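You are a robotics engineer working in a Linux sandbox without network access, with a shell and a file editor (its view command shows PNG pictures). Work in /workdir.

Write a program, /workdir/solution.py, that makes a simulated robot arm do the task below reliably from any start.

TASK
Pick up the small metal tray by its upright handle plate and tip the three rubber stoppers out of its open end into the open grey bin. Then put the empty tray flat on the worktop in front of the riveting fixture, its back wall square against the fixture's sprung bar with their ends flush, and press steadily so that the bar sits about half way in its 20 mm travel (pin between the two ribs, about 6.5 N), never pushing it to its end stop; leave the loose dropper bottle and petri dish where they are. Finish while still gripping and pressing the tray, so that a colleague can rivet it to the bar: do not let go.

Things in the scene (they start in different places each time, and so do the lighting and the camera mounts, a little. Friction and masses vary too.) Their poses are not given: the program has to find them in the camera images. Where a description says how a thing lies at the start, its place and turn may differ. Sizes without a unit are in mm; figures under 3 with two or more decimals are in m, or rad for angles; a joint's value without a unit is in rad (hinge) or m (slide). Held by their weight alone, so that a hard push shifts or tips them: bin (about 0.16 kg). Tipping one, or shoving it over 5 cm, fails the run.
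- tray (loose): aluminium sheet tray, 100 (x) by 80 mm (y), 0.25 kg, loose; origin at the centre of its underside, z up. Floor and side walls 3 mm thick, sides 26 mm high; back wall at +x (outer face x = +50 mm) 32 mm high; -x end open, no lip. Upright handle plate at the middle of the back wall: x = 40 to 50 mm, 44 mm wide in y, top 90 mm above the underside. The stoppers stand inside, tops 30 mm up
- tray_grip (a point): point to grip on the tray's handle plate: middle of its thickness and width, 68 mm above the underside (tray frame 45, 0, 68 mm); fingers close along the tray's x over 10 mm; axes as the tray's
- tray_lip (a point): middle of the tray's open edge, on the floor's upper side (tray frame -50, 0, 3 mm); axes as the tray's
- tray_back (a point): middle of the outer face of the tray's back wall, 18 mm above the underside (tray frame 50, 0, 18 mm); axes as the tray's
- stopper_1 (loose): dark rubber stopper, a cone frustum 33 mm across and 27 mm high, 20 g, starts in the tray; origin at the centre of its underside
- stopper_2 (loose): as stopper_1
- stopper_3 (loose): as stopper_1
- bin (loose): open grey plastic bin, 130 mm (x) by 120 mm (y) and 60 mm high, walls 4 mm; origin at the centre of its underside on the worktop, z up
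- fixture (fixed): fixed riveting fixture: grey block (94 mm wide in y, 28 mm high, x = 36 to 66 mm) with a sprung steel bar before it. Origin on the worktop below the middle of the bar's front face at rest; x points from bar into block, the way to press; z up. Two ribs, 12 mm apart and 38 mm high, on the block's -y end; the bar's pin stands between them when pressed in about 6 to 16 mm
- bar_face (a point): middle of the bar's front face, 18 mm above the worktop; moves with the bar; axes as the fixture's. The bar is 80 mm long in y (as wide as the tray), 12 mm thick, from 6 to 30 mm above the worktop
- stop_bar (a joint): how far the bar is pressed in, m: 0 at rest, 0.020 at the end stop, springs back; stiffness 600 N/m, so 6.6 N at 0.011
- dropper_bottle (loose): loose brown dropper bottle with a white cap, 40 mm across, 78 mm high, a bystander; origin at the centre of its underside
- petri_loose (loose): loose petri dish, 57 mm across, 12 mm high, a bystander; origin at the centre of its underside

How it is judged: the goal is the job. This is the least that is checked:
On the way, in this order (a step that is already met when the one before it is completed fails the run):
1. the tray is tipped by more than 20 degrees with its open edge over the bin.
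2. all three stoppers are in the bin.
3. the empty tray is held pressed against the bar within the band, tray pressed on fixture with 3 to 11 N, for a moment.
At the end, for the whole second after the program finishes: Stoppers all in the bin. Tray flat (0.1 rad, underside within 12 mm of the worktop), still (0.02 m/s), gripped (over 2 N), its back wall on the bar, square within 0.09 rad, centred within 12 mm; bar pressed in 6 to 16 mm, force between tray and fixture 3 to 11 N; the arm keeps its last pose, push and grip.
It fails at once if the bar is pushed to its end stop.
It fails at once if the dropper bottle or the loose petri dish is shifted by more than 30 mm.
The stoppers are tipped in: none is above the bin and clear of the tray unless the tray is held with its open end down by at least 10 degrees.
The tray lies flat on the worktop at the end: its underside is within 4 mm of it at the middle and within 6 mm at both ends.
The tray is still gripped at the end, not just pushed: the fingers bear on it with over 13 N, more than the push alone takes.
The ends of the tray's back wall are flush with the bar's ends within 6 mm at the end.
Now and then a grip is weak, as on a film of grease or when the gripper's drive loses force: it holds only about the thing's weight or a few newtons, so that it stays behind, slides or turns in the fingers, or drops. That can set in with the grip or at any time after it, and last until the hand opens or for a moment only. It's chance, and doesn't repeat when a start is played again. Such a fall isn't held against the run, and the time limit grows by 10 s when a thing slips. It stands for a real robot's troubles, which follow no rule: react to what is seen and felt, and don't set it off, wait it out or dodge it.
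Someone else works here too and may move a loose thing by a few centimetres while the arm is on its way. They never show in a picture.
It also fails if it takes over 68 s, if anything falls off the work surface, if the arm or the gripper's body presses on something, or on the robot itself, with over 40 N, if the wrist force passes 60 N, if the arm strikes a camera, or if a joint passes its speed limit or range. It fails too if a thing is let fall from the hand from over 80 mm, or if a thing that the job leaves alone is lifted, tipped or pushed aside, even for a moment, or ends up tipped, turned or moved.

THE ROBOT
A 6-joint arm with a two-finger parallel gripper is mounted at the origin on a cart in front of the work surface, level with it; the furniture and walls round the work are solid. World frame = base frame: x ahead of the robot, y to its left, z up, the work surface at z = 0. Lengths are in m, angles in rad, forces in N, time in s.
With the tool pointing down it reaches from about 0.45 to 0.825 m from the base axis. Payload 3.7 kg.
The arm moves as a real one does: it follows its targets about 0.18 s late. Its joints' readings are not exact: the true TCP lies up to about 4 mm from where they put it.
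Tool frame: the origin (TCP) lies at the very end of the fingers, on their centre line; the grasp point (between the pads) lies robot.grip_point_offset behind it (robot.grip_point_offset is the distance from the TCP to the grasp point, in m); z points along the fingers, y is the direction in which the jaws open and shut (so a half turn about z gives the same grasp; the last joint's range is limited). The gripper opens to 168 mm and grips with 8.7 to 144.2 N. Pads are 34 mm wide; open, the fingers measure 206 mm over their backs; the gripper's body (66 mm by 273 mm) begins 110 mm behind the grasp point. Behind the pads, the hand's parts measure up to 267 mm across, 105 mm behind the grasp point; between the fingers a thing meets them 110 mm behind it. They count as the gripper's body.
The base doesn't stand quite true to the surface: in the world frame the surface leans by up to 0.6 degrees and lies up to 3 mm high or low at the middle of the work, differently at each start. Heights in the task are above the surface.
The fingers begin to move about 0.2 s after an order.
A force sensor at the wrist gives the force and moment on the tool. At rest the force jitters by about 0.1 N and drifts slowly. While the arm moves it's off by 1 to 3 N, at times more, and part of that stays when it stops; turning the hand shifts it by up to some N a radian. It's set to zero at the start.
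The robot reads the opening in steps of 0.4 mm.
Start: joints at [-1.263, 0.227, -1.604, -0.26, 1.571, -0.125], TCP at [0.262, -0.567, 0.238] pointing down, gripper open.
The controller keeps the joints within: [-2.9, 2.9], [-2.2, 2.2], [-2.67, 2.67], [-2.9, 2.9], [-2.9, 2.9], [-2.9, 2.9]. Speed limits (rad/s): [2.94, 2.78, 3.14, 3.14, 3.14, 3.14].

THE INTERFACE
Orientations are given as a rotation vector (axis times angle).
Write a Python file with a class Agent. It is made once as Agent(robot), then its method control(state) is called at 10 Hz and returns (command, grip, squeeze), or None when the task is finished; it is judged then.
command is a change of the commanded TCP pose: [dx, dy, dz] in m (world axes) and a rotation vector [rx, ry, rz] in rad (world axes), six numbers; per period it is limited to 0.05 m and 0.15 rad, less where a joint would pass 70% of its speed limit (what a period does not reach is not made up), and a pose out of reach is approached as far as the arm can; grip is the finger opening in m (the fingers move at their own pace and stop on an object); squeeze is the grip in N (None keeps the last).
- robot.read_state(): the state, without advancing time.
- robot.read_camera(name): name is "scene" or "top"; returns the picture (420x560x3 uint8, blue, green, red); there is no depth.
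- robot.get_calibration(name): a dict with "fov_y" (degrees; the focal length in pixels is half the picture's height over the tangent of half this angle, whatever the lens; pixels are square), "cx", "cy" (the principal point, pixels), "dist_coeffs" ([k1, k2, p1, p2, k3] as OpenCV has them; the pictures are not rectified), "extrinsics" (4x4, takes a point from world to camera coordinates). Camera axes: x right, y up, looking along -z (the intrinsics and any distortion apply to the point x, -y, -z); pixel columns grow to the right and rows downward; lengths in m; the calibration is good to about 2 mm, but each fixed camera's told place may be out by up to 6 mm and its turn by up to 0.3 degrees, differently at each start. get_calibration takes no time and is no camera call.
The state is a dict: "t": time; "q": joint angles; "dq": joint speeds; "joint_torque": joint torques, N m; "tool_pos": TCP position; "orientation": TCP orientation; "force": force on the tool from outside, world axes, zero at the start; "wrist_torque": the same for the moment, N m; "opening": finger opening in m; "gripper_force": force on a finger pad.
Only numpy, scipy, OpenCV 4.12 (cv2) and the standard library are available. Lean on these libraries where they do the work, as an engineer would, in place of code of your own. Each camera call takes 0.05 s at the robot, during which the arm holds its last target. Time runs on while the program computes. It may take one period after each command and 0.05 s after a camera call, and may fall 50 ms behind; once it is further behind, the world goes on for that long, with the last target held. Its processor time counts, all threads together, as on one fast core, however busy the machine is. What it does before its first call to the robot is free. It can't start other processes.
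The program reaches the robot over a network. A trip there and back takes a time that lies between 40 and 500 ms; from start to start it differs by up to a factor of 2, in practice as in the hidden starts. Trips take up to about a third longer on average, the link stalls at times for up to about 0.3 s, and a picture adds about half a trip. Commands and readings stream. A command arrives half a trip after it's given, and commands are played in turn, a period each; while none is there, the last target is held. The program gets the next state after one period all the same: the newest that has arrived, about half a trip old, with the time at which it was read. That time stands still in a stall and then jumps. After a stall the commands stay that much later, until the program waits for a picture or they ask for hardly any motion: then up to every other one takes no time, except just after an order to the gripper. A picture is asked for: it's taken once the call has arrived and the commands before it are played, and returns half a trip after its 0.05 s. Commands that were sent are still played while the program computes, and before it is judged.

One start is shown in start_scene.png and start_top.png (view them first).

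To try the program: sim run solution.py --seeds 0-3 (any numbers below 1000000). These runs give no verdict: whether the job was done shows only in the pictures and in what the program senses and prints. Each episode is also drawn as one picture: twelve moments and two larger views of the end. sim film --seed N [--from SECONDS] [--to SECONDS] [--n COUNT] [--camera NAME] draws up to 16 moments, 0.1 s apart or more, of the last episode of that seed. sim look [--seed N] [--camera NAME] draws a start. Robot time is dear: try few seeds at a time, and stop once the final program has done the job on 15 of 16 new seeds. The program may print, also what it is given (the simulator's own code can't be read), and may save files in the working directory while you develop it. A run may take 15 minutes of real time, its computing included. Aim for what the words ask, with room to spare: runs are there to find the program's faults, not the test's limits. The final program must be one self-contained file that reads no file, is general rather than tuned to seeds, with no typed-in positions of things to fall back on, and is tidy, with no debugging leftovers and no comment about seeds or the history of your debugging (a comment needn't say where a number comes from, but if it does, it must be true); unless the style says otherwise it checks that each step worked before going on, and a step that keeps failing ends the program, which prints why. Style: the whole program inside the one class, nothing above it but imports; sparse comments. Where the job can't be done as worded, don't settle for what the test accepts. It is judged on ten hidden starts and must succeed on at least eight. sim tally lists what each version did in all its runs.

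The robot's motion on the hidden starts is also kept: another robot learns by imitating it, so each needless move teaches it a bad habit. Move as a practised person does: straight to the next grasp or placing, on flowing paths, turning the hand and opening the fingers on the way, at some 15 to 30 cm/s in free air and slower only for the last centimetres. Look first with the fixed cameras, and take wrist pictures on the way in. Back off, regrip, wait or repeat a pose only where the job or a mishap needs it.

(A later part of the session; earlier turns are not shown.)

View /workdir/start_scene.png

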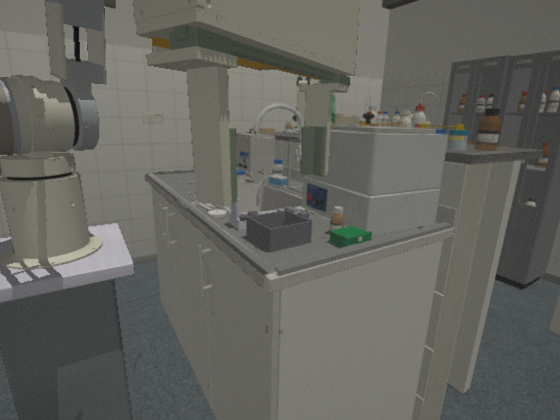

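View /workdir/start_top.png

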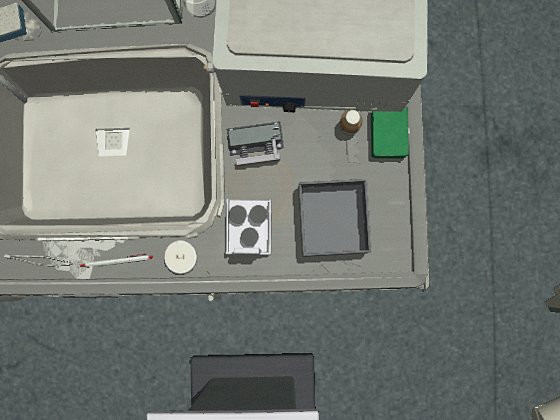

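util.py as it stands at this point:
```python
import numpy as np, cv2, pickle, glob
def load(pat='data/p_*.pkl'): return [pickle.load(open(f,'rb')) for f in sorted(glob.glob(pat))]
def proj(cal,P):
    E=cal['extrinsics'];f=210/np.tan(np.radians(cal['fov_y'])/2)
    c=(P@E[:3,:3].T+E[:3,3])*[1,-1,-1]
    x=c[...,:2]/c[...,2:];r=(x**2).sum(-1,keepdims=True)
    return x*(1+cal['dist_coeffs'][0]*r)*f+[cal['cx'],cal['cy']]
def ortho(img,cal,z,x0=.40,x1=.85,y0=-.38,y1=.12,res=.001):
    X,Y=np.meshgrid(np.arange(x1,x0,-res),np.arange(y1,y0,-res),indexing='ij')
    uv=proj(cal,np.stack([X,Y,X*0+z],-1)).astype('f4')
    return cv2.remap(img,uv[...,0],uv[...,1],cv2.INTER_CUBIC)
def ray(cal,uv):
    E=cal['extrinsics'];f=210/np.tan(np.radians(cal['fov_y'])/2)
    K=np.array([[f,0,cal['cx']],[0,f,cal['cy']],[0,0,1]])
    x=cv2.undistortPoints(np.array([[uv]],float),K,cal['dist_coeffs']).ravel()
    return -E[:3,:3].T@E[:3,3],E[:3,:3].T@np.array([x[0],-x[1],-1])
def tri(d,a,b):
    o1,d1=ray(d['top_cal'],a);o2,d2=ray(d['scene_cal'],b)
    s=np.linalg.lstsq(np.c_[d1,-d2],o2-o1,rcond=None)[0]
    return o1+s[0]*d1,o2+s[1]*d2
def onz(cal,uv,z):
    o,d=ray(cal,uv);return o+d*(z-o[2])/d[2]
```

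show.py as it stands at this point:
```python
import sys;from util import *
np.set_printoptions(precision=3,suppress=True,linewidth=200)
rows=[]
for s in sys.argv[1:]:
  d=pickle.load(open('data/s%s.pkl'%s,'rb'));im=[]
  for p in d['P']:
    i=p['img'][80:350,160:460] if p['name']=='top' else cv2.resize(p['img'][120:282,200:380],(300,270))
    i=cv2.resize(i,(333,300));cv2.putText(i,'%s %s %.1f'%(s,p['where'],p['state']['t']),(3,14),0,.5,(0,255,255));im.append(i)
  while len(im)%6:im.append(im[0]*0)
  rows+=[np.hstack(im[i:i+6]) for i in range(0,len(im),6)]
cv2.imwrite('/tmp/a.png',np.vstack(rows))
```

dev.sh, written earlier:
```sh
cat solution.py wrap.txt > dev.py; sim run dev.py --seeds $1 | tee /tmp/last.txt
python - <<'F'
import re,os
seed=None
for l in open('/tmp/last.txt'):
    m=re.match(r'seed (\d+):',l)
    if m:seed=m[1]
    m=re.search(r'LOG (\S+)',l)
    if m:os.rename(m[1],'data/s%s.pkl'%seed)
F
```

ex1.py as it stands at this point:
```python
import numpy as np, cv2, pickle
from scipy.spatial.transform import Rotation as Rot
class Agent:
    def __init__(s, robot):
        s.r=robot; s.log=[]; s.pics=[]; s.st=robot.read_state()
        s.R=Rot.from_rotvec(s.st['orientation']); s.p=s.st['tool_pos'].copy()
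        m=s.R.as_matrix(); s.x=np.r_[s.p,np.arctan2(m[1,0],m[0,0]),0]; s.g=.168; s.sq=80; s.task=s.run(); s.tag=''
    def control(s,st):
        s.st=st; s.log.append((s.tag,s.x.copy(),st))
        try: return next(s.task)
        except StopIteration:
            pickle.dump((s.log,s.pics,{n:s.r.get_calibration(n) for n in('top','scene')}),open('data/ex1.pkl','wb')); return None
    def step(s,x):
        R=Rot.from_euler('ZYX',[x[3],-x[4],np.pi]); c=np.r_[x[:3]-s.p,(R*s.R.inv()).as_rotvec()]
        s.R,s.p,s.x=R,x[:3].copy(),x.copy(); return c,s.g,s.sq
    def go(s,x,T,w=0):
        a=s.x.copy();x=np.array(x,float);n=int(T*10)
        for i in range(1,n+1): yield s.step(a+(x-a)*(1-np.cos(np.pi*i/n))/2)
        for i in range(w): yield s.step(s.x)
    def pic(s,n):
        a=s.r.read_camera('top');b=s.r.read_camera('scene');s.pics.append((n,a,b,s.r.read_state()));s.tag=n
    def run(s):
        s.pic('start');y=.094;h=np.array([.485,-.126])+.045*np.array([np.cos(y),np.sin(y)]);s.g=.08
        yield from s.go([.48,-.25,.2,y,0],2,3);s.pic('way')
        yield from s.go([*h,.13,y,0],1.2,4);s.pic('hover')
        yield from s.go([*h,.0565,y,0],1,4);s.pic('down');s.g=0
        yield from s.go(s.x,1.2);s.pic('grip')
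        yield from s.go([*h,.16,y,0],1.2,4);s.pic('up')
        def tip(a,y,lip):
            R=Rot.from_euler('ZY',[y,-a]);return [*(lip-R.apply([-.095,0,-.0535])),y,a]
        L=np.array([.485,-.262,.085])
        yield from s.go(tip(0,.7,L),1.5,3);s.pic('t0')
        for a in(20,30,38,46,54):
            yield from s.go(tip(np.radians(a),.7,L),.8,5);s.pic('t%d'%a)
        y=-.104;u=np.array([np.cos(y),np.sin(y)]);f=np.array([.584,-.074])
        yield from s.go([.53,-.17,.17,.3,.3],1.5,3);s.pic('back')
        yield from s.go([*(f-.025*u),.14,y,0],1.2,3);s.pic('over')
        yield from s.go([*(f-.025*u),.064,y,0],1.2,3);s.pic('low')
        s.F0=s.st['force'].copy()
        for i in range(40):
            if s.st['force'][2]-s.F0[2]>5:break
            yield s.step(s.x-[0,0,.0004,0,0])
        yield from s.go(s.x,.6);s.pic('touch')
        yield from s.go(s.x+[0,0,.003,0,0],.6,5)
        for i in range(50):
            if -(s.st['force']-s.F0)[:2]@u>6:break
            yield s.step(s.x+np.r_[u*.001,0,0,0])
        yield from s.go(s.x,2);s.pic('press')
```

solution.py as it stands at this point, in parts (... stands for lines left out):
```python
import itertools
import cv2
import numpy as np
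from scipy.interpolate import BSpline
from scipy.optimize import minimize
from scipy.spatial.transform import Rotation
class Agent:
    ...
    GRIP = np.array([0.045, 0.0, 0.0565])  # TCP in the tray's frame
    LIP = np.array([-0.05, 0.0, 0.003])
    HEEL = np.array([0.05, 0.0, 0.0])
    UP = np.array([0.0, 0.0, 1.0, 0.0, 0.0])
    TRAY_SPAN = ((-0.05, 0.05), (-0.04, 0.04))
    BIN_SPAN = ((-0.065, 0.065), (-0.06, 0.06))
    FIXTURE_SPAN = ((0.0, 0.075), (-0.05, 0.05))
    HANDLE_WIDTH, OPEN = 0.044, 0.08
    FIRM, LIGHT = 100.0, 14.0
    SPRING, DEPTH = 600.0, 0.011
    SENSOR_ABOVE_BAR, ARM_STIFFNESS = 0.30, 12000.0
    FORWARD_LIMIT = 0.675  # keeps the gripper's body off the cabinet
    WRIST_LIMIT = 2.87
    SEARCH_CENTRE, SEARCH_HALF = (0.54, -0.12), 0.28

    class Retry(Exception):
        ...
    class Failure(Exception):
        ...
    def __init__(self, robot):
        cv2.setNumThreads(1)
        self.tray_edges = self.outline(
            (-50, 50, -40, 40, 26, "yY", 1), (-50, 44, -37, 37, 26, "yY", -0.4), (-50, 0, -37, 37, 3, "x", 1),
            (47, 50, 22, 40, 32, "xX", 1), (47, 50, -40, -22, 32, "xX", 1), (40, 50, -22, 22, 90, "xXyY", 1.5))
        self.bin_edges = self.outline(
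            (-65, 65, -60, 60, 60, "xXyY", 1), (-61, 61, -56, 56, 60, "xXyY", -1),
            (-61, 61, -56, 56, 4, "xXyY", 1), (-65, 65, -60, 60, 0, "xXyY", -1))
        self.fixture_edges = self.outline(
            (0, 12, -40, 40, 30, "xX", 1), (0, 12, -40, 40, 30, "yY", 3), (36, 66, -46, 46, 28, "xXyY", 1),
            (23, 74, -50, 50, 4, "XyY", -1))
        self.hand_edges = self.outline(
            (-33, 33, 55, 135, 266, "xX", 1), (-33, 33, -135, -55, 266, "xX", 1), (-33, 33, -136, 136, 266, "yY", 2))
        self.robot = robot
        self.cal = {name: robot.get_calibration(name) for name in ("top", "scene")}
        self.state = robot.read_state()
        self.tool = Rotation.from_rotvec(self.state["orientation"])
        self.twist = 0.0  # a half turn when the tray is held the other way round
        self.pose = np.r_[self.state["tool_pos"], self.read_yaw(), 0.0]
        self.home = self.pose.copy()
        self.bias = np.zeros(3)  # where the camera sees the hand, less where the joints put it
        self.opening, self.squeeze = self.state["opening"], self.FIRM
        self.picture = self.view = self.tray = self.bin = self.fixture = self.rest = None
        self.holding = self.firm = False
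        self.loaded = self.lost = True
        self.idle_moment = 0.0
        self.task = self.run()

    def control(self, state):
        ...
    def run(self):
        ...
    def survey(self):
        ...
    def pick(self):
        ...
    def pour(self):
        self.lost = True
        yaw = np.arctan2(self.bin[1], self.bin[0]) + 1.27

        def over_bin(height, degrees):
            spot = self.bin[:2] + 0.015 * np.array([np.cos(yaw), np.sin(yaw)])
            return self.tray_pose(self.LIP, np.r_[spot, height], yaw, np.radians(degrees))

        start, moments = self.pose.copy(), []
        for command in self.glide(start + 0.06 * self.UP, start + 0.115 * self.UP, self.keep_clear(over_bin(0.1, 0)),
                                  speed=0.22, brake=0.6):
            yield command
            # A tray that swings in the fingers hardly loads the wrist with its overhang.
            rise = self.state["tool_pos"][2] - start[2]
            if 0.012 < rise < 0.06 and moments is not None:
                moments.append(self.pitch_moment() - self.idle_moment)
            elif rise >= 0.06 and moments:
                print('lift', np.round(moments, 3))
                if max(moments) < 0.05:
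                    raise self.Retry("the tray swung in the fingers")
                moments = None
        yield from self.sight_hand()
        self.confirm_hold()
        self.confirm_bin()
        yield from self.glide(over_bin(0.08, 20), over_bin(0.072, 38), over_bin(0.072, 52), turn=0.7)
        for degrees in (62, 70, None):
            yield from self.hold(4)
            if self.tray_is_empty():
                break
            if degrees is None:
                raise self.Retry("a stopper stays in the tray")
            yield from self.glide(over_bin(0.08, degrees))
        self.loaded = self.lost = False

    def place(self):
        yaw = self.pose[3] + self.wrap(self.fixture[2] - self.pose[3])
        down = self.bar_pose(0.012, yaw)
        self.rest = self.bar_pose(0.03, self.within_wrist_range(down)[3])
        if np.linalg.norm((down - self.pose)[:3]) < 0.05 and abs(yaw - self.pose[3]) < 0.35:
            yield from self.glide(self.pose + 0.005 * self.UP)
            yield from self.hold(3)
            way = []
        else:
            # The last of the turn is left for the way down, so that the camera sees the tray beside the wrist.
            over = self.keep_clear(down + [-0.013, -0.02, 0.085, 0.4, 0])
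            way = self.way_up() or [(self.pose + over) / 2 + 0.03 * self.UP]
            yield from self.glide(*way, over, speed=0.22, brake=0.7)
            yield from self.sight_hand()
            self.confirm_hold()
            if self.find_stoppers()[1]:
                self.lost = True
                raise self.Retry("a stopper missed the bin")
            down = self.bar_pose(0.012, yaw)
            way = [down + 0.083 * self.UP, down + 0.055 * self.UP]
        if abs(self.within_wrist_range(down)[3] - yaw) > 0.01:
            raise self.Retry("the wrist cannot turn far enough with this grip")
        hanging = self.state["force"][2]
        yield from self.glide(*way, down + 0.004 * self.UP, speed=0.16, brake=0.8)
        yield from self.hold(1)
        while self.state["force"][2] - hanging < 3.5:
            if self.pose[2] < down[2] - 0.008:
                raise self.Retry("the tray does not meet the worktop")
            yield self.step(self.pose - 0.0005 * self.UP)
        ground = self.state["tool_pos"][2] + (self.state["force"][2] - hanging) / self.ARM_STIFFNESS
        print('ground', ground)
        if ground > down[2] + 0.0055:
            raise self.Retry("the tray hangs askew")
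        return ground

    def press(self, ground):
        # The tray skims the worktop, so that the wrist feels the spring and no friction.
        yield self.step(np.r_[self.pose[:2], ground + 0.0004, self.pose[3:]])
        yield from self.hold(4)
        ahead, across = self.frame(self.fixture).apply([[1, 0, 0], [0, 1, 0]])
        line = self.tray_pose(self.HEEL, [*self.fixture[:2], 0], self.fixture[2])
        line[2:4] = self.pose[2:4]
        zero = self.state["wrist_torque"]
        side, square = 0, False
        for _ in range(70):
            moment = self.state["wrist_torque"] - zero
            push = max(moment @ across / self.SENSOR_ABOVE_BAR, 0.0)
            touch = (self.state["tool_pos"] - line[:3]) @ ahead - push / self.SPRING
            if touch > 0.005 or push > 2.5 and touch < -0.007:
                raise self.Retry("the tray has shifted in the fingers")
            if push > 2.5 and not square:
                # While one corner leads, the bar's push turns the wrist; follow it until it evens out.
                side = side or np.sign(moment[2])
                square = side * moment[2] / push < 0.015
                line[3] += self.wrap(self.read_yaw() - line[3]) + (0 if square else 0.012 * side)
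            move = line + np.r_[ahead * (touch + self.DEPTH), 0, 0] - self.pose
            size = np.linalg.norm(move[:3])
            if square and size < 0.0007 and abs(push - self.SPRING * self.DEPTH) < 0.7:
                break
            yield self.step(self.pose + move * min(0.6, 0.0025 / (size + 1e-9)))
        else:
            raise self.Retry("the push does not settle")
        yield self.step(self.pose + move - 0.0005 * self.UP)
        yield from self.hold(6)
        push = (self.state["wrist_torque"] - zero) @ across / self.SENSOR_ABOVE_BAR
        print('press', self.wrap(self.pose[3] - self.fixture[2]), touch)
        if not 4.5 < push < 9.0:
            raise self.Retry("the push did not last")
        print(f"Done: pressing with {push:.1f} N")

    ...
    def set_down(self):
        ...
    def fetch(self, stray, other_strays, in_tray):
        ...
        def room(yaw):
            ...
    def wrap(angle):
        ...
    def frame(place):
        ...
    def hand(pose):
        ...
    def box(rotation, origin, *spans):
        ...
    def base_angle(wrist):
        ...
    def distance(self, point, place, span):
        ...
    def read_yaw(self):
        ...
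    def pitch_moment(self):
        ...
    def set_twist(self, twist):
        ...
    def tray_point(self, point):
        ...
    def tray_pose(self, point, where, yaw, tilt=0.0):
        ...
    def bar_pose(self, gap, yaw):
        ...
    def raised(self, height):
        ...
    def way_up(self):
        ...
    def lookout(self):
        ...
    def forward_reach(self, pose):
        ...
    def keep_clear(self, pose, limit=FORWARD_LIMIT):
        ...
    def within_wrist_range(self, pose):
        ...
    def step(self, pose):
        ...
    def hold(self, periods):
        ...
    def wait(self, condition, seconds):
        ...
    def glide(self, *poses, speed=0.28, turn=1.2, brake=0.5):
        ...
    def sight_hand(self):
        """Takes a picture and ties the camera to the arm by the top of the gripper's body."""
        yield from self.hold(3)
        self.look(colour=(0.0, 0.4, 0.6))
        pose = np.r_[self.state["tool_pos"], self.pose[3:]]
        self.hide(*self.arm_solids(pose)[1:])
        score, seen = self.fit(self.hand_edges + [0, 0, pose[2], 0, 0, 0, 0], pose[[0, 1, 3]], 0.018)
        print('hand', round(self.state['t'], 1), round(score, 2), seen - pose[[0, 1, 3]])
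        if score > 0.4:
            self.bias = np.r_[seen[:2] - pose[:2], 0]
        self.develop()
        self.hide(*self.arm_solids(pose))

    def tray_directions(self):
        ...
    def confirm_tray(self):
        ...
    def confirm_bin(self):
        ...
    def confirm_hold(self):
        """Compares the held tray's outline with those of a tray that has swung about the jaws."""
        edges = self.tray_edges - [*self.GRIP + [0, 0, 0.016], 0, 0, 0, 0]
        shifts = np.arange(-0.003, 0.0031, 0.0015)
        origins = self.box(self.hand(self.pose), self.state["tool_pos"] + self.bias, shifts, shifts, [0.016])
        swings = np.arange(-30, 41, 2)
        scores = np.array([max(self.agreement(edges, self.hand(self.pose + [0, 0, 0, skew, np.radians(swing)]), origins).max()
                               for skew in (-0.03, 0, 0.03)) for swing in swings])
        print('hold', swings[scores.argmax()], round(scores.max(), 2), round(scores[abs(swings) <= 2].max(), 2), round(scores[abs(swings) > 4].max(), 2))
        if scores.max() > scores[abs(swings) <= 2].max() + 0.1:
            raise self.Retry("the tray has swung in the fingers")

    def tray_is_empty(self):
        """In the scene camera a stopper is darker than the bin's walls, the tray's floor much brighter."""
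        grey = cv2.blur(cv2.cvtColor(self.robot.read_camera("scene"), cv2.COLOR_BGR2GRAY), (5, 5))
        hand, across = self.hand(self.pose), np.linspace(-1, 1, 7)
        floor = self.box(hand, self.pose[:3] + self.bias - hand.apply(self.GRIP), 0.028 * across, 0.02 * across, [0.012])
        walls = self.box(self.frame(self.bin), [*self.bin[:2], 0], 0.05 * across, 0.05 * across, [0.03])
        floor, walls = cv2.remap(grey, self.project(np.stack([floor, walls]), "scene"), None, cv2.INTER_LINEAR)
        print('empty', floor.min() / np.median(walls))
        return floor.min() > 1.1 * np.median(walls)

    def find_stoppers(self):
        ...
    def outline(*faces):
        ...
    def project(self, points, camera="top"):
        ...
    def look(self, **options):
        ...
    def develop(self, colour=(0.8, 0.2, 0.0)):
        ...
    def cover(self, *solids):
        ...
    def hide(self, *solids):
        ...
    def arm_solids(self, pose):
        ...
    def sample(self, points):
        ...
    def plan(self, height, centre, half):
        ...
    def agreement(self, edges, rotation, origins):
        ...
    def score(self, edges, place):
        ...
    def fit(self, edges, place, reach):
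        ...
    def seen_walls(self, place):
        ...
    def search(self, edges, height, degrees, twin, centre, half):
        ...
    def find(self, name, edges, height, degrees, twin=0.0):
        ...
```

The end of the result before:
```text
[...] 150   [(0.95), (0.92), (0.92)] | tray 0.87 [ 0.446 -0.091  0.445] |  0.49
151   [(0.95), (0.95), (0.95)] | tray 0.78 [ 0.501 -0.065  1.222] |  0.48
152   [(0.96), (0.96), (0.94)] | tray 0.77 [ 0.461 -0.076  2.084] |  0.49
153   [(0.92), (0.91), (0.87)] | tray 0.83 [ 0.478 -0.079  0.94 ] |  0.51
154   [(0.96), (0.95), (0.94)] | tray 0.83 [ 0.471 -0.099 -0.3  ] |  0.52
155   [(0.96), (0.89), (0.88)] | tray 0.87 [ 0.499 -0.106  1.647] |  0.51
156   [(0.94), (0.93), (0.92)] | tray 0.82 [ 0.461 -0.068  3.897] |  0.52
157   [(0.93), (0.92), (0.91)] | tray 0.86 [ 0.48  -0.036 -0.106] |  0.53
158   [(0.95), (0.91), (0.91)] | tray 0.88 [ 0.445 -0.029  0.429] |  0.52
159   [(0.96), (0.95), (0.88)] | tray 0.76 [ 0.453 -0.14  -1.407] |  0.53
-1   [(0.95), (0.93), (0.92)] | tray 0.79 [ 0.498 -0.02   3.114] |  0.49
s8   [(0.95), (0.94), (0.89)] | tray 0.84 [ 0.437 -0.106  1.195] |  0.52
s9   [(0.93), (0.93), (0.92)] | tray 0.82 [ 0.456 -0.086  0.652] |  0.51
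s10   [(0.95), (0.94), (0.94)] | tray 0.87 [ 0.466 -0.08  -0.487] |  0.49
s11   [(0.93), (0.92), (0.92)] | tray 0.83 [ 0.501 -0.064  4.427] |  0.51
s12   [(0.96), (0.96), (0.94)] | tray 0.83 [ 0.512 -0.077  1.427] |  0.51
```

```bash
cd /workdir; bash dev.sh 6,11,13,134,14,15,16,17 | grep -v -E 'drawn|LOG|printed'
```

```text
seed 6: ran (21.54 s, 0.68 s of it while the program computed)
  peaks (forces smoothed over 0.04 s; joint_speed as a share of its limit): {'wrist_N': 10.16, 'joint_speed': 0.37}
    bin 0.96 [ 0.5313 -0.2698 -0.0531]
    fixture 0.85 [ 0.5618 -0.0801 -0.0357]
    stoppers [(0.95, False), (0.94, False), (0.92, False)]
    tray 0.65 [ 0.4737 -0.0693  4.6169]
    hand 3.7 0.82 [ 0.0009 -0.0006 -0.0003]
    tray [0.66 0.73] [ 0.0001 -0.0003  0.0105]
    lift [0.129 0.105 0.099]
    hand 9.0 0.88 [ 0.0012  0.     -0.0021]
    hold 0 0.85 0.85 0.79
    empty 1.7530864197530864
    hand 13.6 0.72 [ 0.0002 -0.0008 -0.0017]
    hold -4 0.79 0.78 0.64
    stoppers [(0.84, True), (0.75, True)]
    ground 0.05692877787070566
    press -0.030919546774137885 0.00038547978459466635
    Done: pressing with 6.1 N
seed 11: ran (21.0 s, 0.66 s of it while the program computed)
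  peaks (forces smoothed over 0.04 s; joint_speed as a share of its limit): {'wrist_N': 11.16, 'joint_speed': 0.48}
    bin 0.86 [ 0.4451 -0.2058 -0.1123]
    fixture 0.84 [ 0.5863 -0.0573 -0.1794]
    stoppers [(0.93, False), (0.92, False), (0.92, False)]
    tray 0.83 [ 0.5014 -0.0644  4.4269]
    hand 3.7 0.91 [-0.0058  0.0011 -0.0033]
    tray [0.73 0.79] [ 0.0001 -0.0008  0.014 ]
    lift [0.111 0.1   0.096]
    hand 9.3 0.94 [-0.0061  0.0006 -0.005 ]
    hold -4 0.83 0.82 0.82
    empty 1.5303030303030303
    hand 13.9 0.8 [-0.0073 -0.     -0.0039]
    hold -4 0.59 0.58 0.58
    stoppers [(0.94, True), (0.84, True)]
    ground 0.058041228854127214
    press -0.01943992940875594 0.0022278697740636677
    Done: pressing with 6.2 N
seed 13: ran (20.43 s, 0.77 s of it while the program computed)
  peaks (forces smoothed over 0.04 s; joint_speed as a share of its limit): {'wrist_N': 16.21, 'joint_speed': 0.35}; upsets: ['bin was moved 32 mm at 2.0 s']
    bin 0.92 [ 0.5097 -0.271  -0.1526]
    fixture 0.86 [ 0.5602 -0.1303 -0.1047]
    stoppers [(0.95, False), (0.95, False), (0.93, False)]
    tray 0.86 [ 0.4945 -0.0782  2.8337]
    hand 3.8 0.82 [ 0.0032  0.003  -0.0055]
    tray [0.79 0.79] [ 0.0001  0.0005 -0.0117]
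    bin 0.9195401836463986 [-0.0175 -0.0275 -0.0014]
    lift [0.036 0.062 0.064]
    hand 9.0 0.94 [0.0034 0.0037 0.0009]
    hold 6 0.85 0.83 0.85
    empty 1.6507936507936507
    hand 13.8 0.91 [ 0.0036  0.0027 -0.0026]
    hold 6 0.83 0.83 0.83
    stoppers [(0.84, True), (0.78, True), (0.77, True)]
    ground 0.057754644359390095
    press -0.00015714147754852803 -0.006617248074487679
    Done: pressing with 6.2 N
seed 134: ran (29.07 s, 0.83 s of it while the program computed)
  peaks (forces smoothed over 0.04 s; joint_speed as a share of its limit): {'wrist_N': 8.89, 'joint_speed': 0.36}; upsets: ['bin was moved 31 mm at 2.3 s']
    bin 0.96 [ 0.4788 -0.2909  0.0408]
    fixture 0.91 [ 0.5995 -0.0817  0.1125]
    stoppers [(0.96, False), (0.94, False), (0.86, False)]
    tray 0.91 [ 0.5223 -0.1202  1.7673]
    hand 3.8 0.82 [ 0.0008 -0.0064 -0.0062]
    hand 13.2 0.93 [ 0.0003 -0.0064 -0.0167]
    tray [0.83 0.78] [-0.0001  0.0004  0.0001]
    bin 0.9420316649751904 [-0.0108 -0.0292  0.0106]
    lift [0.077 0.094 0.095]
    hand 17.6 0.95 [ 0.0001 -0.005  -0.0008]
    hold 4 0.83 0.83 0.64
    empty 1.7758620689655173
    hand 22.4 0.89 [-0.0004 -0.0066 -0.0047]
    hold 0 0.84 0.84 0.79
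    stoppers [(0.82, True), (0.72, True)]
    ground 0.057220720512297846
    press 0.00985308810377683 -0.002874275235538835
    Done: pressing with 6.1 N
seed 14: ran (19.68 s, 0.67 s of it while the program computed)
  peaks (forces smoothed over 0.04 s; joint_speed as a share of its limit): {'wrist_N': 14.48, 'joint_speed': 0.37}
    bin 0.93 [ 0.5075 -0.2793  0.071 ]
    fixture 0.92 [ 0.5594 -0.1435  0.1366]
    stoppers [(0.9, False), (0.88, False), (0.85, False)]
    tray 0.91 [ 0.4691 -0.0639 -1.4535]
    hand 3.6 0.94 [-0.0008  0.0077  0.0002]
    tray [0.6  0.72] [-0.     -0.0002 -0.0133]
    lift [0.121 0.112 0.116]
    hand 8.7 0.91 [-0.0011  0.0083 -0.0072]
    hold -2 0.82 0.82 0.69
    empty 1.4285714285714286
    hand 13.0 0.95 [-0.0013  0.0076  0.0007]
    hold 0 0.87 0.87 0.81
    stoppers [(0.83, True)]
    ground 0.05834478470502279
    press -0.001332168142573753 0.0016354327379750257
    Done: pressing with 6.2 N
seed 15: ran (19.89 s, 0.7 s of it while the program computed)
  peaks (forces smoothed over 0.04 s; joint_speed as a share of its limit): {'wrist_N': 9.17, 'joint_speed': 0.41}
    bin 0.96 [ 0.5077 -0.27   -0.0491]
    fixture 0.86 [ 0.5916 -0.096  -0.1829]
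    stoppers [(0.94, False), (0.93, False), (0.91, False)]
    tray 0.79 [ 0.4578 -0.0853 -1.2243]
    hand 3.5 0.86 [ 0.0007  0.0037 -0.0054]
    tray [0.71 0.74] [ 0.0003 -0.0002  0.0015]
    lift [0.096 0.07  0.073]
    hand 8.6 0.93 [ 0.0003  0.004  -0.0142]
    hold 0 0.77 0.77 0.52
    empty 1.6666666666666667
    hand 13.3 0.78 [ 0.      0.0028 -0.0024]
    hold -4 0.77 0.76 0.55
    stoppers [(0.87, True), (0.76, True)]
    ground 0.05830697486371675
    press -0.003650062279575206 0.0016057992191116765
    Done: pressing with 6.2 N
seed 16: ran (19.99 s, 0.8 s of it while the program computed)
  peaks (forces smoothed over 0.04 s; joint_speed as a share of its limit): {'wrist_N': 11.18, 'joint_speed': 0.39}; upsets: ['bin was moved 20 mm at 2.1 s']
    bin 0.97 [ 0.4913 -0.2515  0.1045]
    fixture 0.9 [ 0.5817 -0.1054 -0.0614]
    stoppers [(0.93, False), (0.92, False), (0.91, False)]
    tray 0.92 [ 0.4651 -0.0521  0.287 ]
    hand 4.1 0.76 [-0.0029 -0.0029 -0.0074]
    tray [0.76 0.74] [-0.      0.0003  0.002 ]
    bin 0.9640629245866138 [ 0.0195 -0.0039  0.001 ]
    lift [0.135 0.118 0.104]
    hand 8.2 0.91 [-0.0028 -0.0021 -0.0029]
    hold -4 0.82 0.81 0.65
    empty 1.5846153846153845
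    hand 12.8 0.83 [-0.0033 -0.003  -0.0014]
    hold 0 0.88 0.88 0.64
    stoppers [(0.86, True), (0.82, True), (0.76, True)]
    ground 0.05818184255859382
    press 0.022030803765616724 -0.0007986786726296297
    Done: pressing with 6.2 N
seed 17: ran (19.57 s, 0.67 s of it while the program computed)
  peaks (forces smoothed over 0.04 s; joint_speed as a share of its limit): {'wrist_N': 14.44, 'joint_speed': 0.36}
    bin 0.95 [ 0.4857 -0.2515  0.0019]
    fixture 0.88 [ 0.6024 -0.0496  0.0357]
    stoppers [(0.95, False), (0.94, False), (0.9, False)]
    tray 0.82 [ 0.466  -0.0795 -0.299 ]
    hand 3.6 0.88 [-0.0049  0.0038 -0.0054]
    tray [0.68 0.63] [ 0.0005 -0.0002  0.0049]
    lift [0.033 0.073 0.081 0.049]
    hand 8.2 0.89 [-0.0052  0.0043 -0.014 ]
    hold -4 0.83 0.83 0.73
    empty 1.6666666666666667
    hand 12.9 0.72 [-0.0055  0.003  -0.0073]
    hold -4 0.79 0.78 0.54
    stoppers [(0.86, True), (0.82, True)]
    ground 0.05824028692679866
    press -0.008249961012121165 0.0007520628770792143
    Done: pressing with 6.2 N
8 run
```

```bash
cd /workdir; cat > off.py <<'E'
from util import *
import importlib,solution
from scipy.spatial.transform import Rotation
np.set_printoptions(precision=4,suppress=True,linewidth=200)
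class Fake:
    def __init__(s,d): s.d=d;s.p=d['P'][0]
    def get_calibration(s,n): return s.d['cal'][n]
    def read_state(s): return s.p['state']
    def read_camera(s,n): return s.p['img']
def agent(seed):
    d=pickle.load(open('data/s%s.pkl'%seed,'rb'));f=Fake(d);a=solution.Agent(f)
    for k in('tray','bin','fixture'):setattr(a,k,d[k])
    def at(p):
        f.p=p;a.pose=p['pose'].copy();a.bias=p['bias'].copy();a.look()
    return d,a,at
E
python - <<'E'
from off import *
import io,contextlib
for seed in(6,11,13,134,14,15,16,17):
  d,a,at=agent(seed)
  for p in d['P']:
    if p['where'] not in('place','pour'):continue
    at(p);a.hold=lambda n:[]
    with contextlib.redirect_stdout(io.StringIO()):list(a.sight_hand())
    pose=np.r_[p['state']['tool_pos'],p['pose'][3:]];o=pose[:3]+a.bias-a.hand(pose).apply(a.GRIP)
    s,t=a.fit(a.tray_edges+[0,0,o[2],0,0,0,0],np.r_[o[:2],pose[3]],.009)
    g=lambda x:a.hand(pose).inv().apply(np.r_[t[:2]-o[:2],0]+a.frame(t).apply([x,0,0])-a.hand(pose).apply([x,0,0]))[:2]*1e3
    print(seed,p['where'],round(s,2),'heel',g(.05).round(1),'mid',g(-.02).round(1),round(t[2]-pose[3],3))
E
python show.py 13 134 14 15 6
```

View /tmp/a.png

```text
6 pour 0.86 heel [-2.9 -4.9] mid [-2.9 -5.5] 0.008
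6 place 0.83 heel [-1.2 -2.8] mid [-1.2 -4.2] 0.021
11 pour 0.83 heel [-3.1 -2.1] mid [-3.1 -2.3] 0.003
11 place 0.59 heel [-2.7 -1.3] mid [-2.7 -2. ] 0.01
13 pour 0.84 heel [ 5.2 -2.3] mid [ 5.3 -3.8] 0.023
13 place 0.83 heel [ 5.7 -2.4] mid [ 5.7 -2.9] 0.007
134 pour 0.83 heel [ 2.7 -1.6] mid [ 2.7 -1.6] 0.0
134 place 0.85 heel [ 3.1 -2.2] mid [ 3.1 -1.5] -0.009
14 pour 0.83 heel [-2.7 -3.5] mid [-2.7 -4.2] 0.01
14 place 0.87 heel [-2.5 -2.1] mid [-2.5 -3.5] 0.02
15 pour 0.78 heel [-1.1 -2.4] mid [-1.1 -1.4] -0.014
15 place 0.78 heel [-0.9  0.1] mid [-0.9 -0.6] 0.01
16 pour 0.83 heel [-1.7 -3.4] mid [-1.7 -2. ] -0.019
16 place 0.88 heel [-1.4 -2.5] mid [-1.4 -1.2] -0.019
17 pour 0.83 heel [-2.9 -0.5] mid [-2.9 -1.1] 0.007
17 place 0.83 heel [-0.9 -0.7] mid [-0.9 -0.8] 0.002
```

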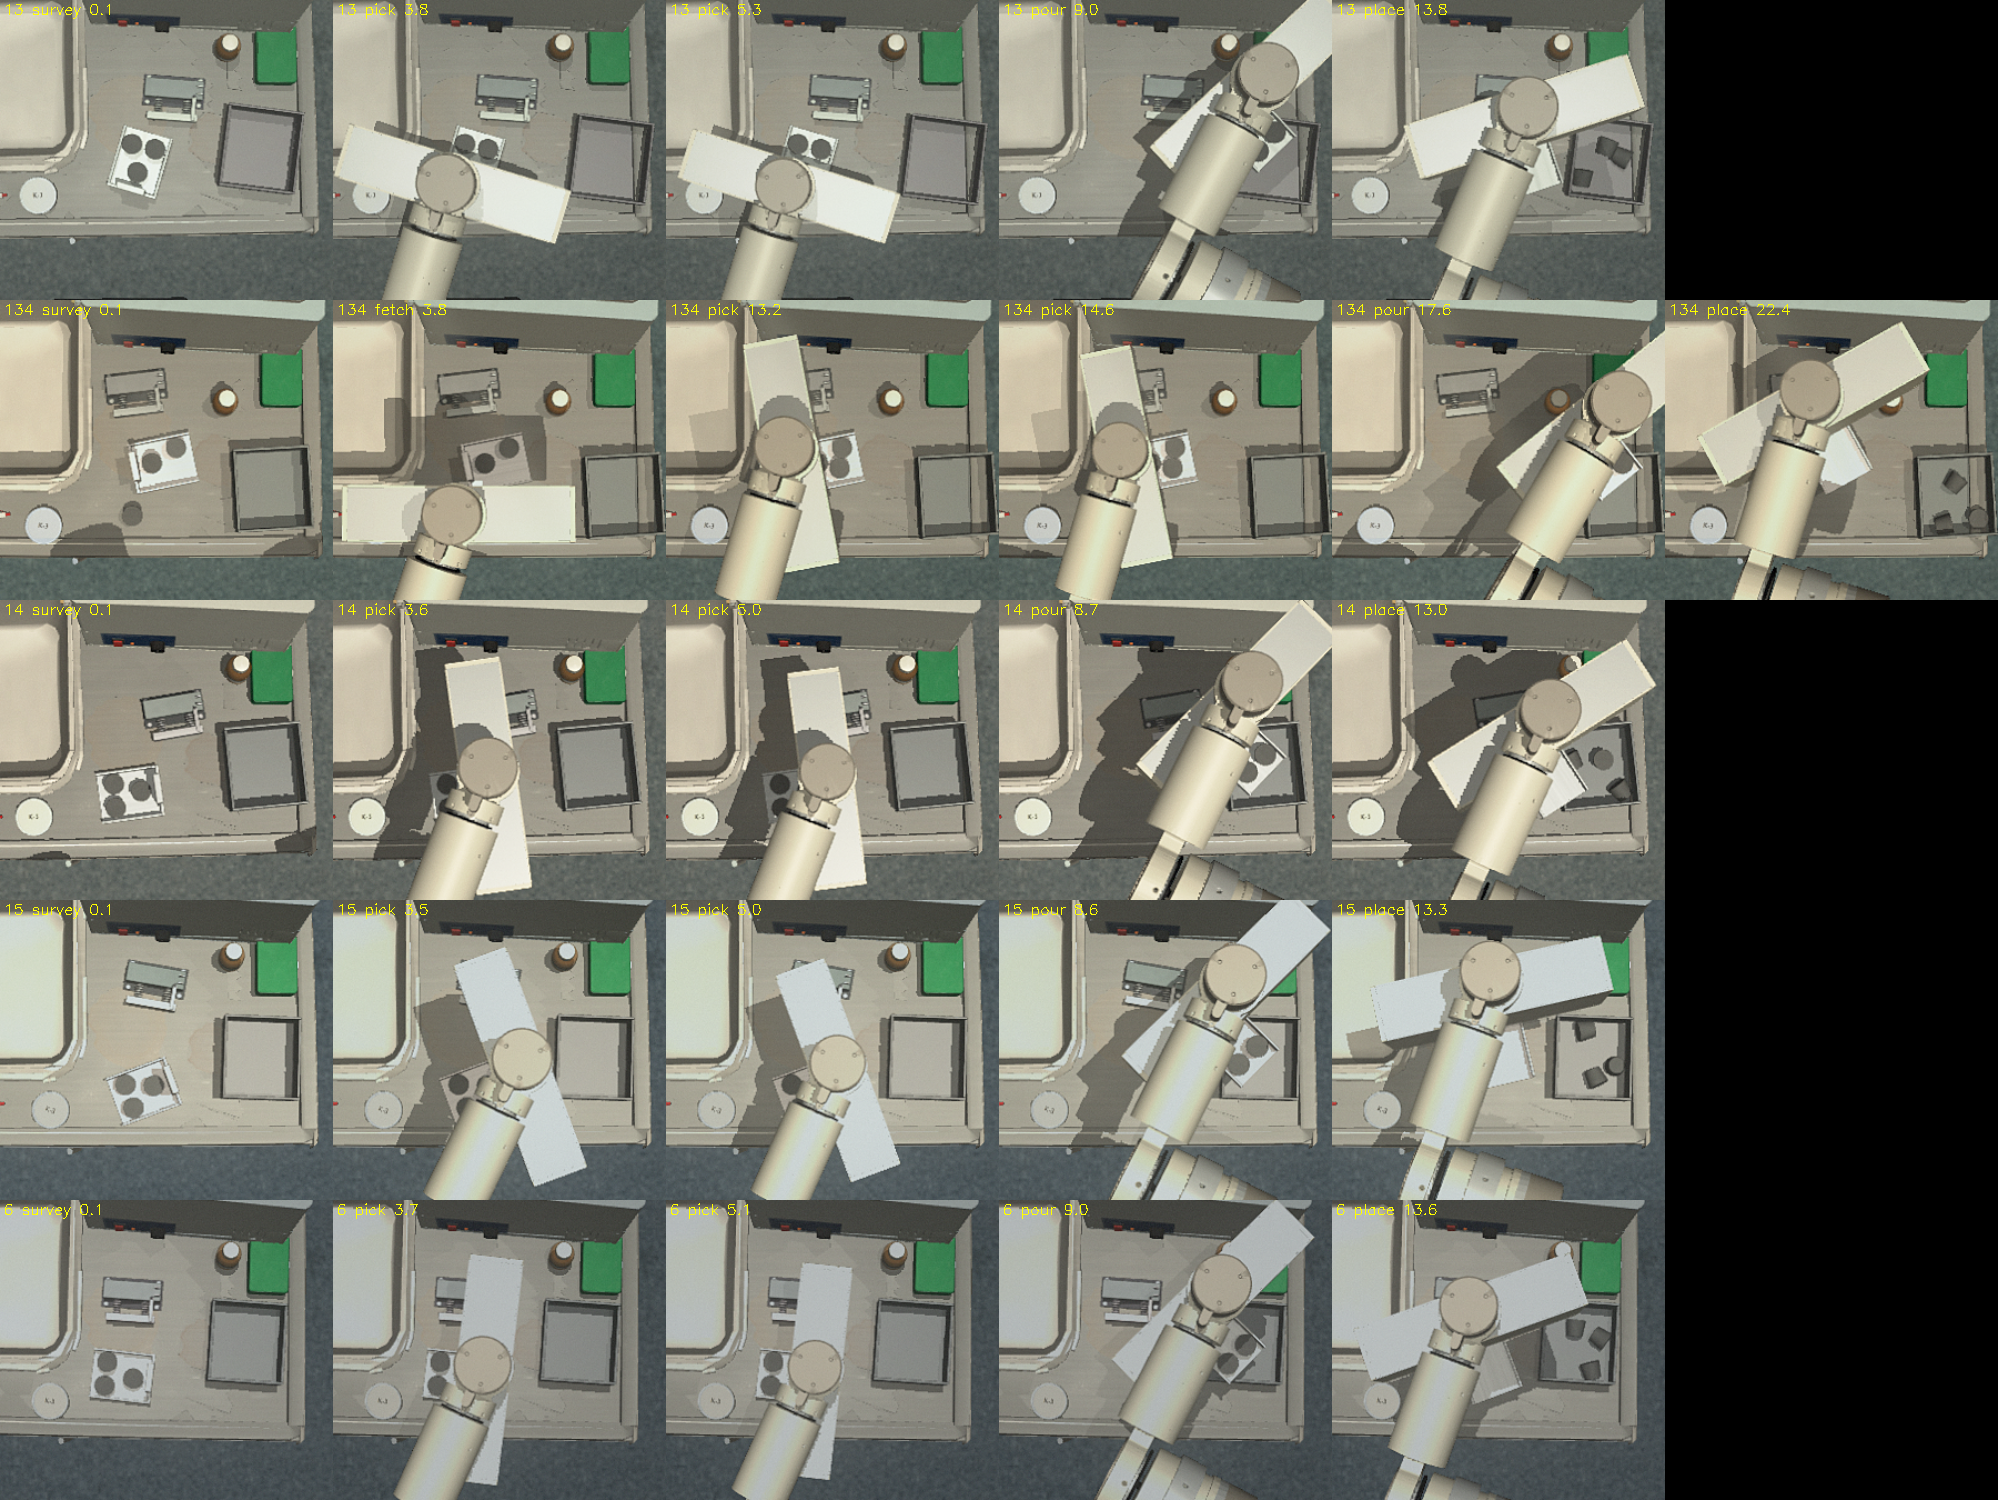

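```bash
cd /workdir; python - <<'E'
s=open('solution.py').read()
def rep(a,b):
    global s
    assert s.count(a)==1,a
    s=s.replace(a,b)
rep("FIRM, LIGHT = 100.0, 14.0","FIRM, LIGHT = 65.0, 14.0")
rep("max(moments) < 0.05","np.median(moments) < 0.04")
rep("touch > 0.005 or push > 2.5 and touch < -0.007","touch > 0.0055 or push > 2.5 and touch < -0.01")
rep("np.arange(-0.003, 0.0031, 0.0015)","np.arange(-0.0045, 0.0046, 0.0015)")
rep("scores[abs(swings) <= 2].max() + 0.1","scores[abs(swings) <= 4].max() + 0.1")
rep("round(scores[abs(swings) <= 2].max(), 2), round(scores[abs(swings) > 4]","round(scores[abs(swings) <= 4].max(), 2), round(scores[abs(swings) > 10]")
rep('''        self.opening, self.squeeze = self.state["opening"], self.FIRM
''','''        self.lean = np.zeros(3)  # the part of the bias that lies between the gripper's body and its fingertips
        self.opening, self.squeeze = self.state["opening"], self.FIRM
''')
rep("self.bias = np.r_[seen[:2] - pose[:2], 0]","self.bias = np.r_[seen[:2] - pose[:2], 0] + self.lean")
rep('''            self.confirm_hold()
            if self.find''','''            self.confirm_hold()
            self.sight_held_tray()
            if self.find''')
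rep('''    def tray_is_empty(self):''','''    def sight_held_tray(self):
        """Corrects the bias sideways by the tray itself, which the jaws centre."""
        hand = self.hand(self.pose)
        heel = self.state["tool_pos"] + self.bias + hand.apply(self.HEEL - self.GRIP)
        edges = self.tray_edges - [*self.HEEL - [0, 0, heel[2]], 0, 0, 0, 0]
        score, seen = self.fit(edges, np.r_[heel[:2], self.pose[3]], 0.0075)
        across = hand.apply([0, 1, 0])
        offset = (seen[:2] - heel[:2]) @ across[:2]
        print('held', round(score, 2), round(offset, 4))
        if score > 0.5 and abs(offset) < 0.006:
            self.lean += 0.75 * offset * across
            self.bias += 0.75 * offset * across

    def tray_is_empty(self):''')
open('solution.py','w').write(s)
w=open('wrap.txt').read()
w=w.replace("    def where",'''    def run(s):
        yield from super().run()
        s.holding = s.firm = False
        print('END t', round(s.state['t'], 1), 'F', s.state['force'])
        a = s.frame(s.fixture).apply([1, 0, 0])
        yield from s.glide(s.pose - np.r_[a * .011, 0, 0] + .0005 * s.UP, speed=.04)
        s.opening = .08
        yield from s.hold(6)
        yield from s.glide(s.raised(.12), s.raised(.19), np.r_[.36, -.44, .2, s.pose[3], 0], speed=.4)
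        yield from s.hold(2)
        s.look()
        t = s.search(s.tray_edges, .026, np.degrees(s.fixture[2]) + np.arange(-8, 9, 4), 0, s.fixture[:2] - .05 * a[:2], .1)
        h = s.frame(s.fixture).inv().apply(s.frame(t[1]).apply(s.HEEL) + np.r_[t[1][:2] - s.fixture[:2], 0])
        print('AUDIT', round(t[0], 2), 'heel mm', (h[:2] * 1e3).round(1), 'yaw', round(t[1][2] - s.fixture[2], 3))
    def where''')
open('wrap.txt','w').write(w)
E
bash dev.sh 18-29 | grep -v -E 'drawn|LOG|printed|^    (bin 0.9. |fixture|hand|stoppers .*False.*False|empty)'
```

```text
seed 18: ran (23.41 s, 0.92 s of it while the program computed)
  peaks (forces smoothed over 0.04 s; joint_speed as a share of its limit): {'wrist_N': 9.93, 'joint_speed': 0.36}; upsets: ['bin was moved 35 mm at 2.8 s']
    tray 0.89 [ 0.4892 -0.1334  0.9825]
    tray [0.84 0.79] [ 0.0008  0.001  -0.0033]
    bin 0.9596059470351384 [-0.034   0.0099 -0.0069]
    lift [0.138 0.122 0.107]
    hold 0 0.84 0.84 0.62
    hold 2 0.84 0.84 0.51
    held 0.86 0.0001
    stoppers [(0.9, True), (0.81, True), (0.72, True)]
    ground 0.05834167992133702
    press 0.008949027021578626 0.0013694998656173466
    Done: pressing with 6.3 N
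    END t 18.4 F [-5.924  -1.1883  1.1739]
    AUDIT 0.78 heel mm [-0.5  1.6] yaw -0.003
seed 19: ran (23.51 s, 0.75 s of it while the program computed)
  peaks (forces smoothed over 0.04 s; joint_speed as a share of its limit): {'wrist_N': 12.88, 'joint_speed': 0.37}
    tray 0.85 [ 0.4871 -0.1402 -0.6961]
    tray [0.8  0.69] [ 0.0003  0.     -0.003 ]
    lift [0.165 0.117 0.102]
    hold 0 0.84 0.84 0.42
    hold -6 0.81 0.8 0.51
    held 0.84 -0.0003
    stoppers [(0.87, True), (0.85, True)]
    ground 0.05863049385016241
    press -0.014815996742650217 0.0016636960035022776
    Done: pressing with 6.2 N
    END t 18.5 F [-6.0783  0.8967 -0.6331]
    AUDIT 0.79 heel mm [-1.1  1.3] yaw -0.02
seed 20: ran (2.02 s, 0.57 s of it while the program computed)
  peaks (forces smoothed over 0.04 s; joint_speed as a share of its limit): {'wrist_N': 0.04, 'joint_speed': 0.0}
    bin 0.77 [ 0.4857 -0.2299  0.142 ]
    tray 0.49 [ 0.4567 -0.0524  4.6747]
    Stopped: cannot find the tray
seed 21: ran (25.57 s, 0.8 s of it while the program computed)
  peaks (forces smoothed over 0.04 s; joint_speed as a share of its limit): {'wrist_N': 6.56, 'joint_speed': 0.44}
    tray 0.69 [ 0.522  -0.0753  3.3052]
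    tray [0.55 0.73] [-0.0008  0.001  -0.014 ]
    lift [0.09  0.116 0.101]
    hold 2 0.82 0.82 0.58
    hold 0 0.82 0.82 0.59
    held 0.82 -0.002
    stoppers [(0.95, True), (0.76, True), (0.71, True)]
    ground 0.05697044009792077
    press -0.02125815370366979 -0.004274899271221285
    Done: pressing with 6.1 N
    END t 20.7 F [-6.2895 -0.5145 -0.1041]
    AUDIT 0.79 heel mm [0.4 2. ] yaw -0.009
seed 22: ran (22.96 s, 0.82 s of it while the program computed)
  peaks (forces smoothed over 0.04 s; joint_speed as a share of its limit): {'wrist_N': 11.06, 'joint_speed': 0.38}
    tray 0.86 [ 0.4665 -0.0895 -0.2756]
    tray [0.72 0.66] [ 0.0004 -0.0001  0.0015]
    lift [ 0.091  0.223 -0.005]
    hold 0 0.86 0.86 0.57
    hold -2 0.89 0.89 0.64
    held 0.89 -0.0022
    stoppers [(0.86, True), (0.84, True), (0.82, True)]
    ground 0.05780893397706716
    press -1.4674340665710162e-05 0.0023673059832492495
    Done: pressing with 6.3 N
    END t 17.9 F [-5.7591 -0.3633  1.807 ]
    AUDIT 0.78 heel mm [-1.8  0.6] yaw -0.001
seed 23: ran (23.78 s, 0.89 s of it while the program computed)
  peaks (forces smoothed over 0.04 s; joint_speed as a share of its limit): {'wrist_N': 16.03, 'joint_speed': 0.37}; upsets: ['bin was moved 27 mm at 1.9 s']
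    bin 0.73 [ 0.5229 -0.2716 -0.1094]
    tray 0.93 [ 0.5004 -0.0536 -0.3603]
    tray [0.83 0.74] [-0.0001  0.0001  0.0014]
    bin 0.8462468008124355 [0.0216 0.0164 0.0134]
    lift [0.138 0.107 0.111]
    hold -2 0.83 0.83 0.54
    hold 2 0.86 0.86 0.54
    held 0.86 -0.0043
    stoppers [(0.88, True), (0.79, True)]
    ground 0.058541287350716134
    press 0.019896407713499098 0.001951359907505508
    Done: pressing with 6.1 N
    END t 18.9 F [-7.627   1.9528  0.4731]
    AUDIT 0.88 heel mm [-0.7  1.5] yaw 0.024
seed 24: ran (42.06 s, 1.31 s of it while the program computed)
  peaks (forces smoothed over 0.04 s; joint_speed as a share of its limit): {'wrist_N': 13.48, 'joint_speed': 0.37}; upsets: ['bin was moved 35 mm at 2.0 s']
    tray 0.71 [ 0.5097 -0.1063  2.2589]
    tray [0.79 0.74] [-0.0005  0.0008 -0.0098]
    bin 0.9689645126654304 [-0.0312 -0.0143 -0.0021]
    Again at 14.9 s: the grip is weak
    tray 0.72 [ 0.5122 -0.106   2.2526]
    tray [0.77 0.74] [-0.0001  0.0014 -0.0254]
    lift [0.084 0.089 0.107]
    hold 4 0.84 0.84 0.51
    hold 2 0.8 0.8 0.45
    held 0.81 -0.0004
    stoppers [(0.95, True), (0.81, True), (0.8, True)]
    ground 0.05891696535410817
    press 6.189793472000105e-06 -0.0013722283656872006
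    Done: pressing with 6.2 N
    END t 36.9 F [-6.1708 -0.8943  0.9118]
    AUDIT 0.7 heel mm [0.4 1. ] yaw -0.009
seed 25: ran (24.56 s, 0.82 s of it while the program computed)
  peaks (forces smoothed over 0.04 s; joint_speed as a share of its limit): {'wrist_N': 12.51, 'joint_speed': 0.43}
    bin 0.9 [ 0.4662 -0.2149  0.0929]
    tray 0.85 [ 0.4514 -0.0589  4.4992]
    tray [0.81 0.77] [-0.0003 -0.0006 -0.0041]
    lift [0.09  0.09  0.089]
    hold -4 0.79 0.79 0.63
    hold 0 0.86 0.86 0.64
    held 0.86 -0.0032
    stoppers [(0.81, True), (0.73, True)]
    ground 0.05747201640187785
    press -0.01086745575870518 0.0039069200271689575
    Done: pressing with 6.2 N
    END t 19.7 F [-6.4056  1.343   1.5999]
    AUDIT 0.85 heel mm [0.5 0.2] yaw 0.003
seed 26: ran (30.98 s, 0.82 s of it while the program computed)
  peaks (forces smoothed over 0.04 s; joint_speed as a share of its limit): {'wrist_N': 11.29, 'joint_speed': 0.39}
    tray 0.72 [ 0.4796 -0.0517  4.3407]
    tray [0.79 0.74] [ 0.0001 -0.0002  0.0092]
    lift [0.326 0.087 0.082]
    hold 6 0.87 0.77 0.83
    hold 6 0.63 0.6 0.61
    held 0.54 0.0003
    stoppers [(0.89, True), (0.82, True), (0.77, True)]
    ground 0.06758411301628876
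    Again at 15.8 s: the tray hangs askew
    tray [0.82 0.71] [ 0.001   0.0006 -0.0127]
    ground 0.058153057105583335
    press -0.019343348198816557 0.0005884359713569202
    Done: pressing with 6.2 N
    END t 25.8 F [-5.9299  1.1092 -0.4212]
    AUDIT 0.75 heel mm [0.9 0.1] yaw -0.013
seed 27: ran (23.84 s, 1.01 s of it while the program computed)
  peaks (forces smoothed over 0.04 s; joint_speed as a share of its limit): {'wrist_N': 12.08, 'joint_speed': 0.38}; upsets: ['bin was moved 32 mm at 1.9 s']
    tray 0.84 [ 0.4773 -0.0876 -1.1484]
    tray [0.74 0.73] [ 0.0004 -0.0003  0.0071]
    bin 0.9450622624328742 [-0.0171 -0.0275  0.    ]
    lift [0.111 0.092 0.083]
    hold -4 0.81 0.81 0.46
    bin 0.919612245452003 [ 0.0004 -0.0003 -0.0067]
    hold 0 0.88 0.88 0.58
    held 0.88 -0.003
    stoppers [(0.89, True), (0.76, True)]
    ground 0.05884331192994586
    press -0.004448021290321069 0.0031322446369144424
    Done: pressing with 6.2 N
    END t 18.8 F [-6.2983  1.5109  1.815 ]
    AUDIT 0.74 heel mm [-1.7  0.2] yaw -0.002
seed 28: ran (32.99 s, 0.82 s of it while the program computed)
  peaks (forces smoothed over 0.04 s; joint_speed as a share of its limit): {'wrist_N': 12.06, 'joint_speed': 0.4}
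    tray 0.75 [ 0.5096 -0.0314  2.4172]
    tray [0.79 0.78] [ 0.0016  0.0008 -0.0331]
    lift [0.046 0.058 0.088]
    hold 2 0.83 0.83 0.4
    hold 4 0.74 0.74 0.5
    held 0.72 -0.0007
    stoppers [(0.88, True), (0.76, True), (0.71, True)]
    ground 0.058266146288777174
    press 0.03525158618798985 -0.00507372723945047
    Done: pressing with 6.3 N
    END t 28.1 F [-6.3442  1.0417  2.3544]
    AUDIT 0.78 heel mm [0.  0.3] yaw 0.013
seed 29: ran (25.26 s, 0.82 s of it while the program computed)
  peaks (forces smoothed over 0.04 s; joint_speed as a share of its limit): {'wrist_N': 11.44, 'joint_speed': 0.42}
    tray 0.79 [ 0.4807 -0.0548  3.631 ]
    tray [0.78 0.8 ] [-0.001  -0.0003 -0.0088]
    lift [0.091 0.1   0.097]
    hold -4 0.82 0.82 0.6
    hold -4 0.79 0.79 0.5
    held 0.81 -0.001
    stoppers [(0.92, True), (0.9, True), (0.88, True)]
    ground 0.057421713733486375
    press -0.004838811867542869 0.0008177899918890164
    Done: pressing with 6.1 N
    END t 20.2 F [-7.8477  0.931   0.842 ]
    AUDIT 0.71 heel mm [-0.4  1.1] yaw 0.017
12 run
```

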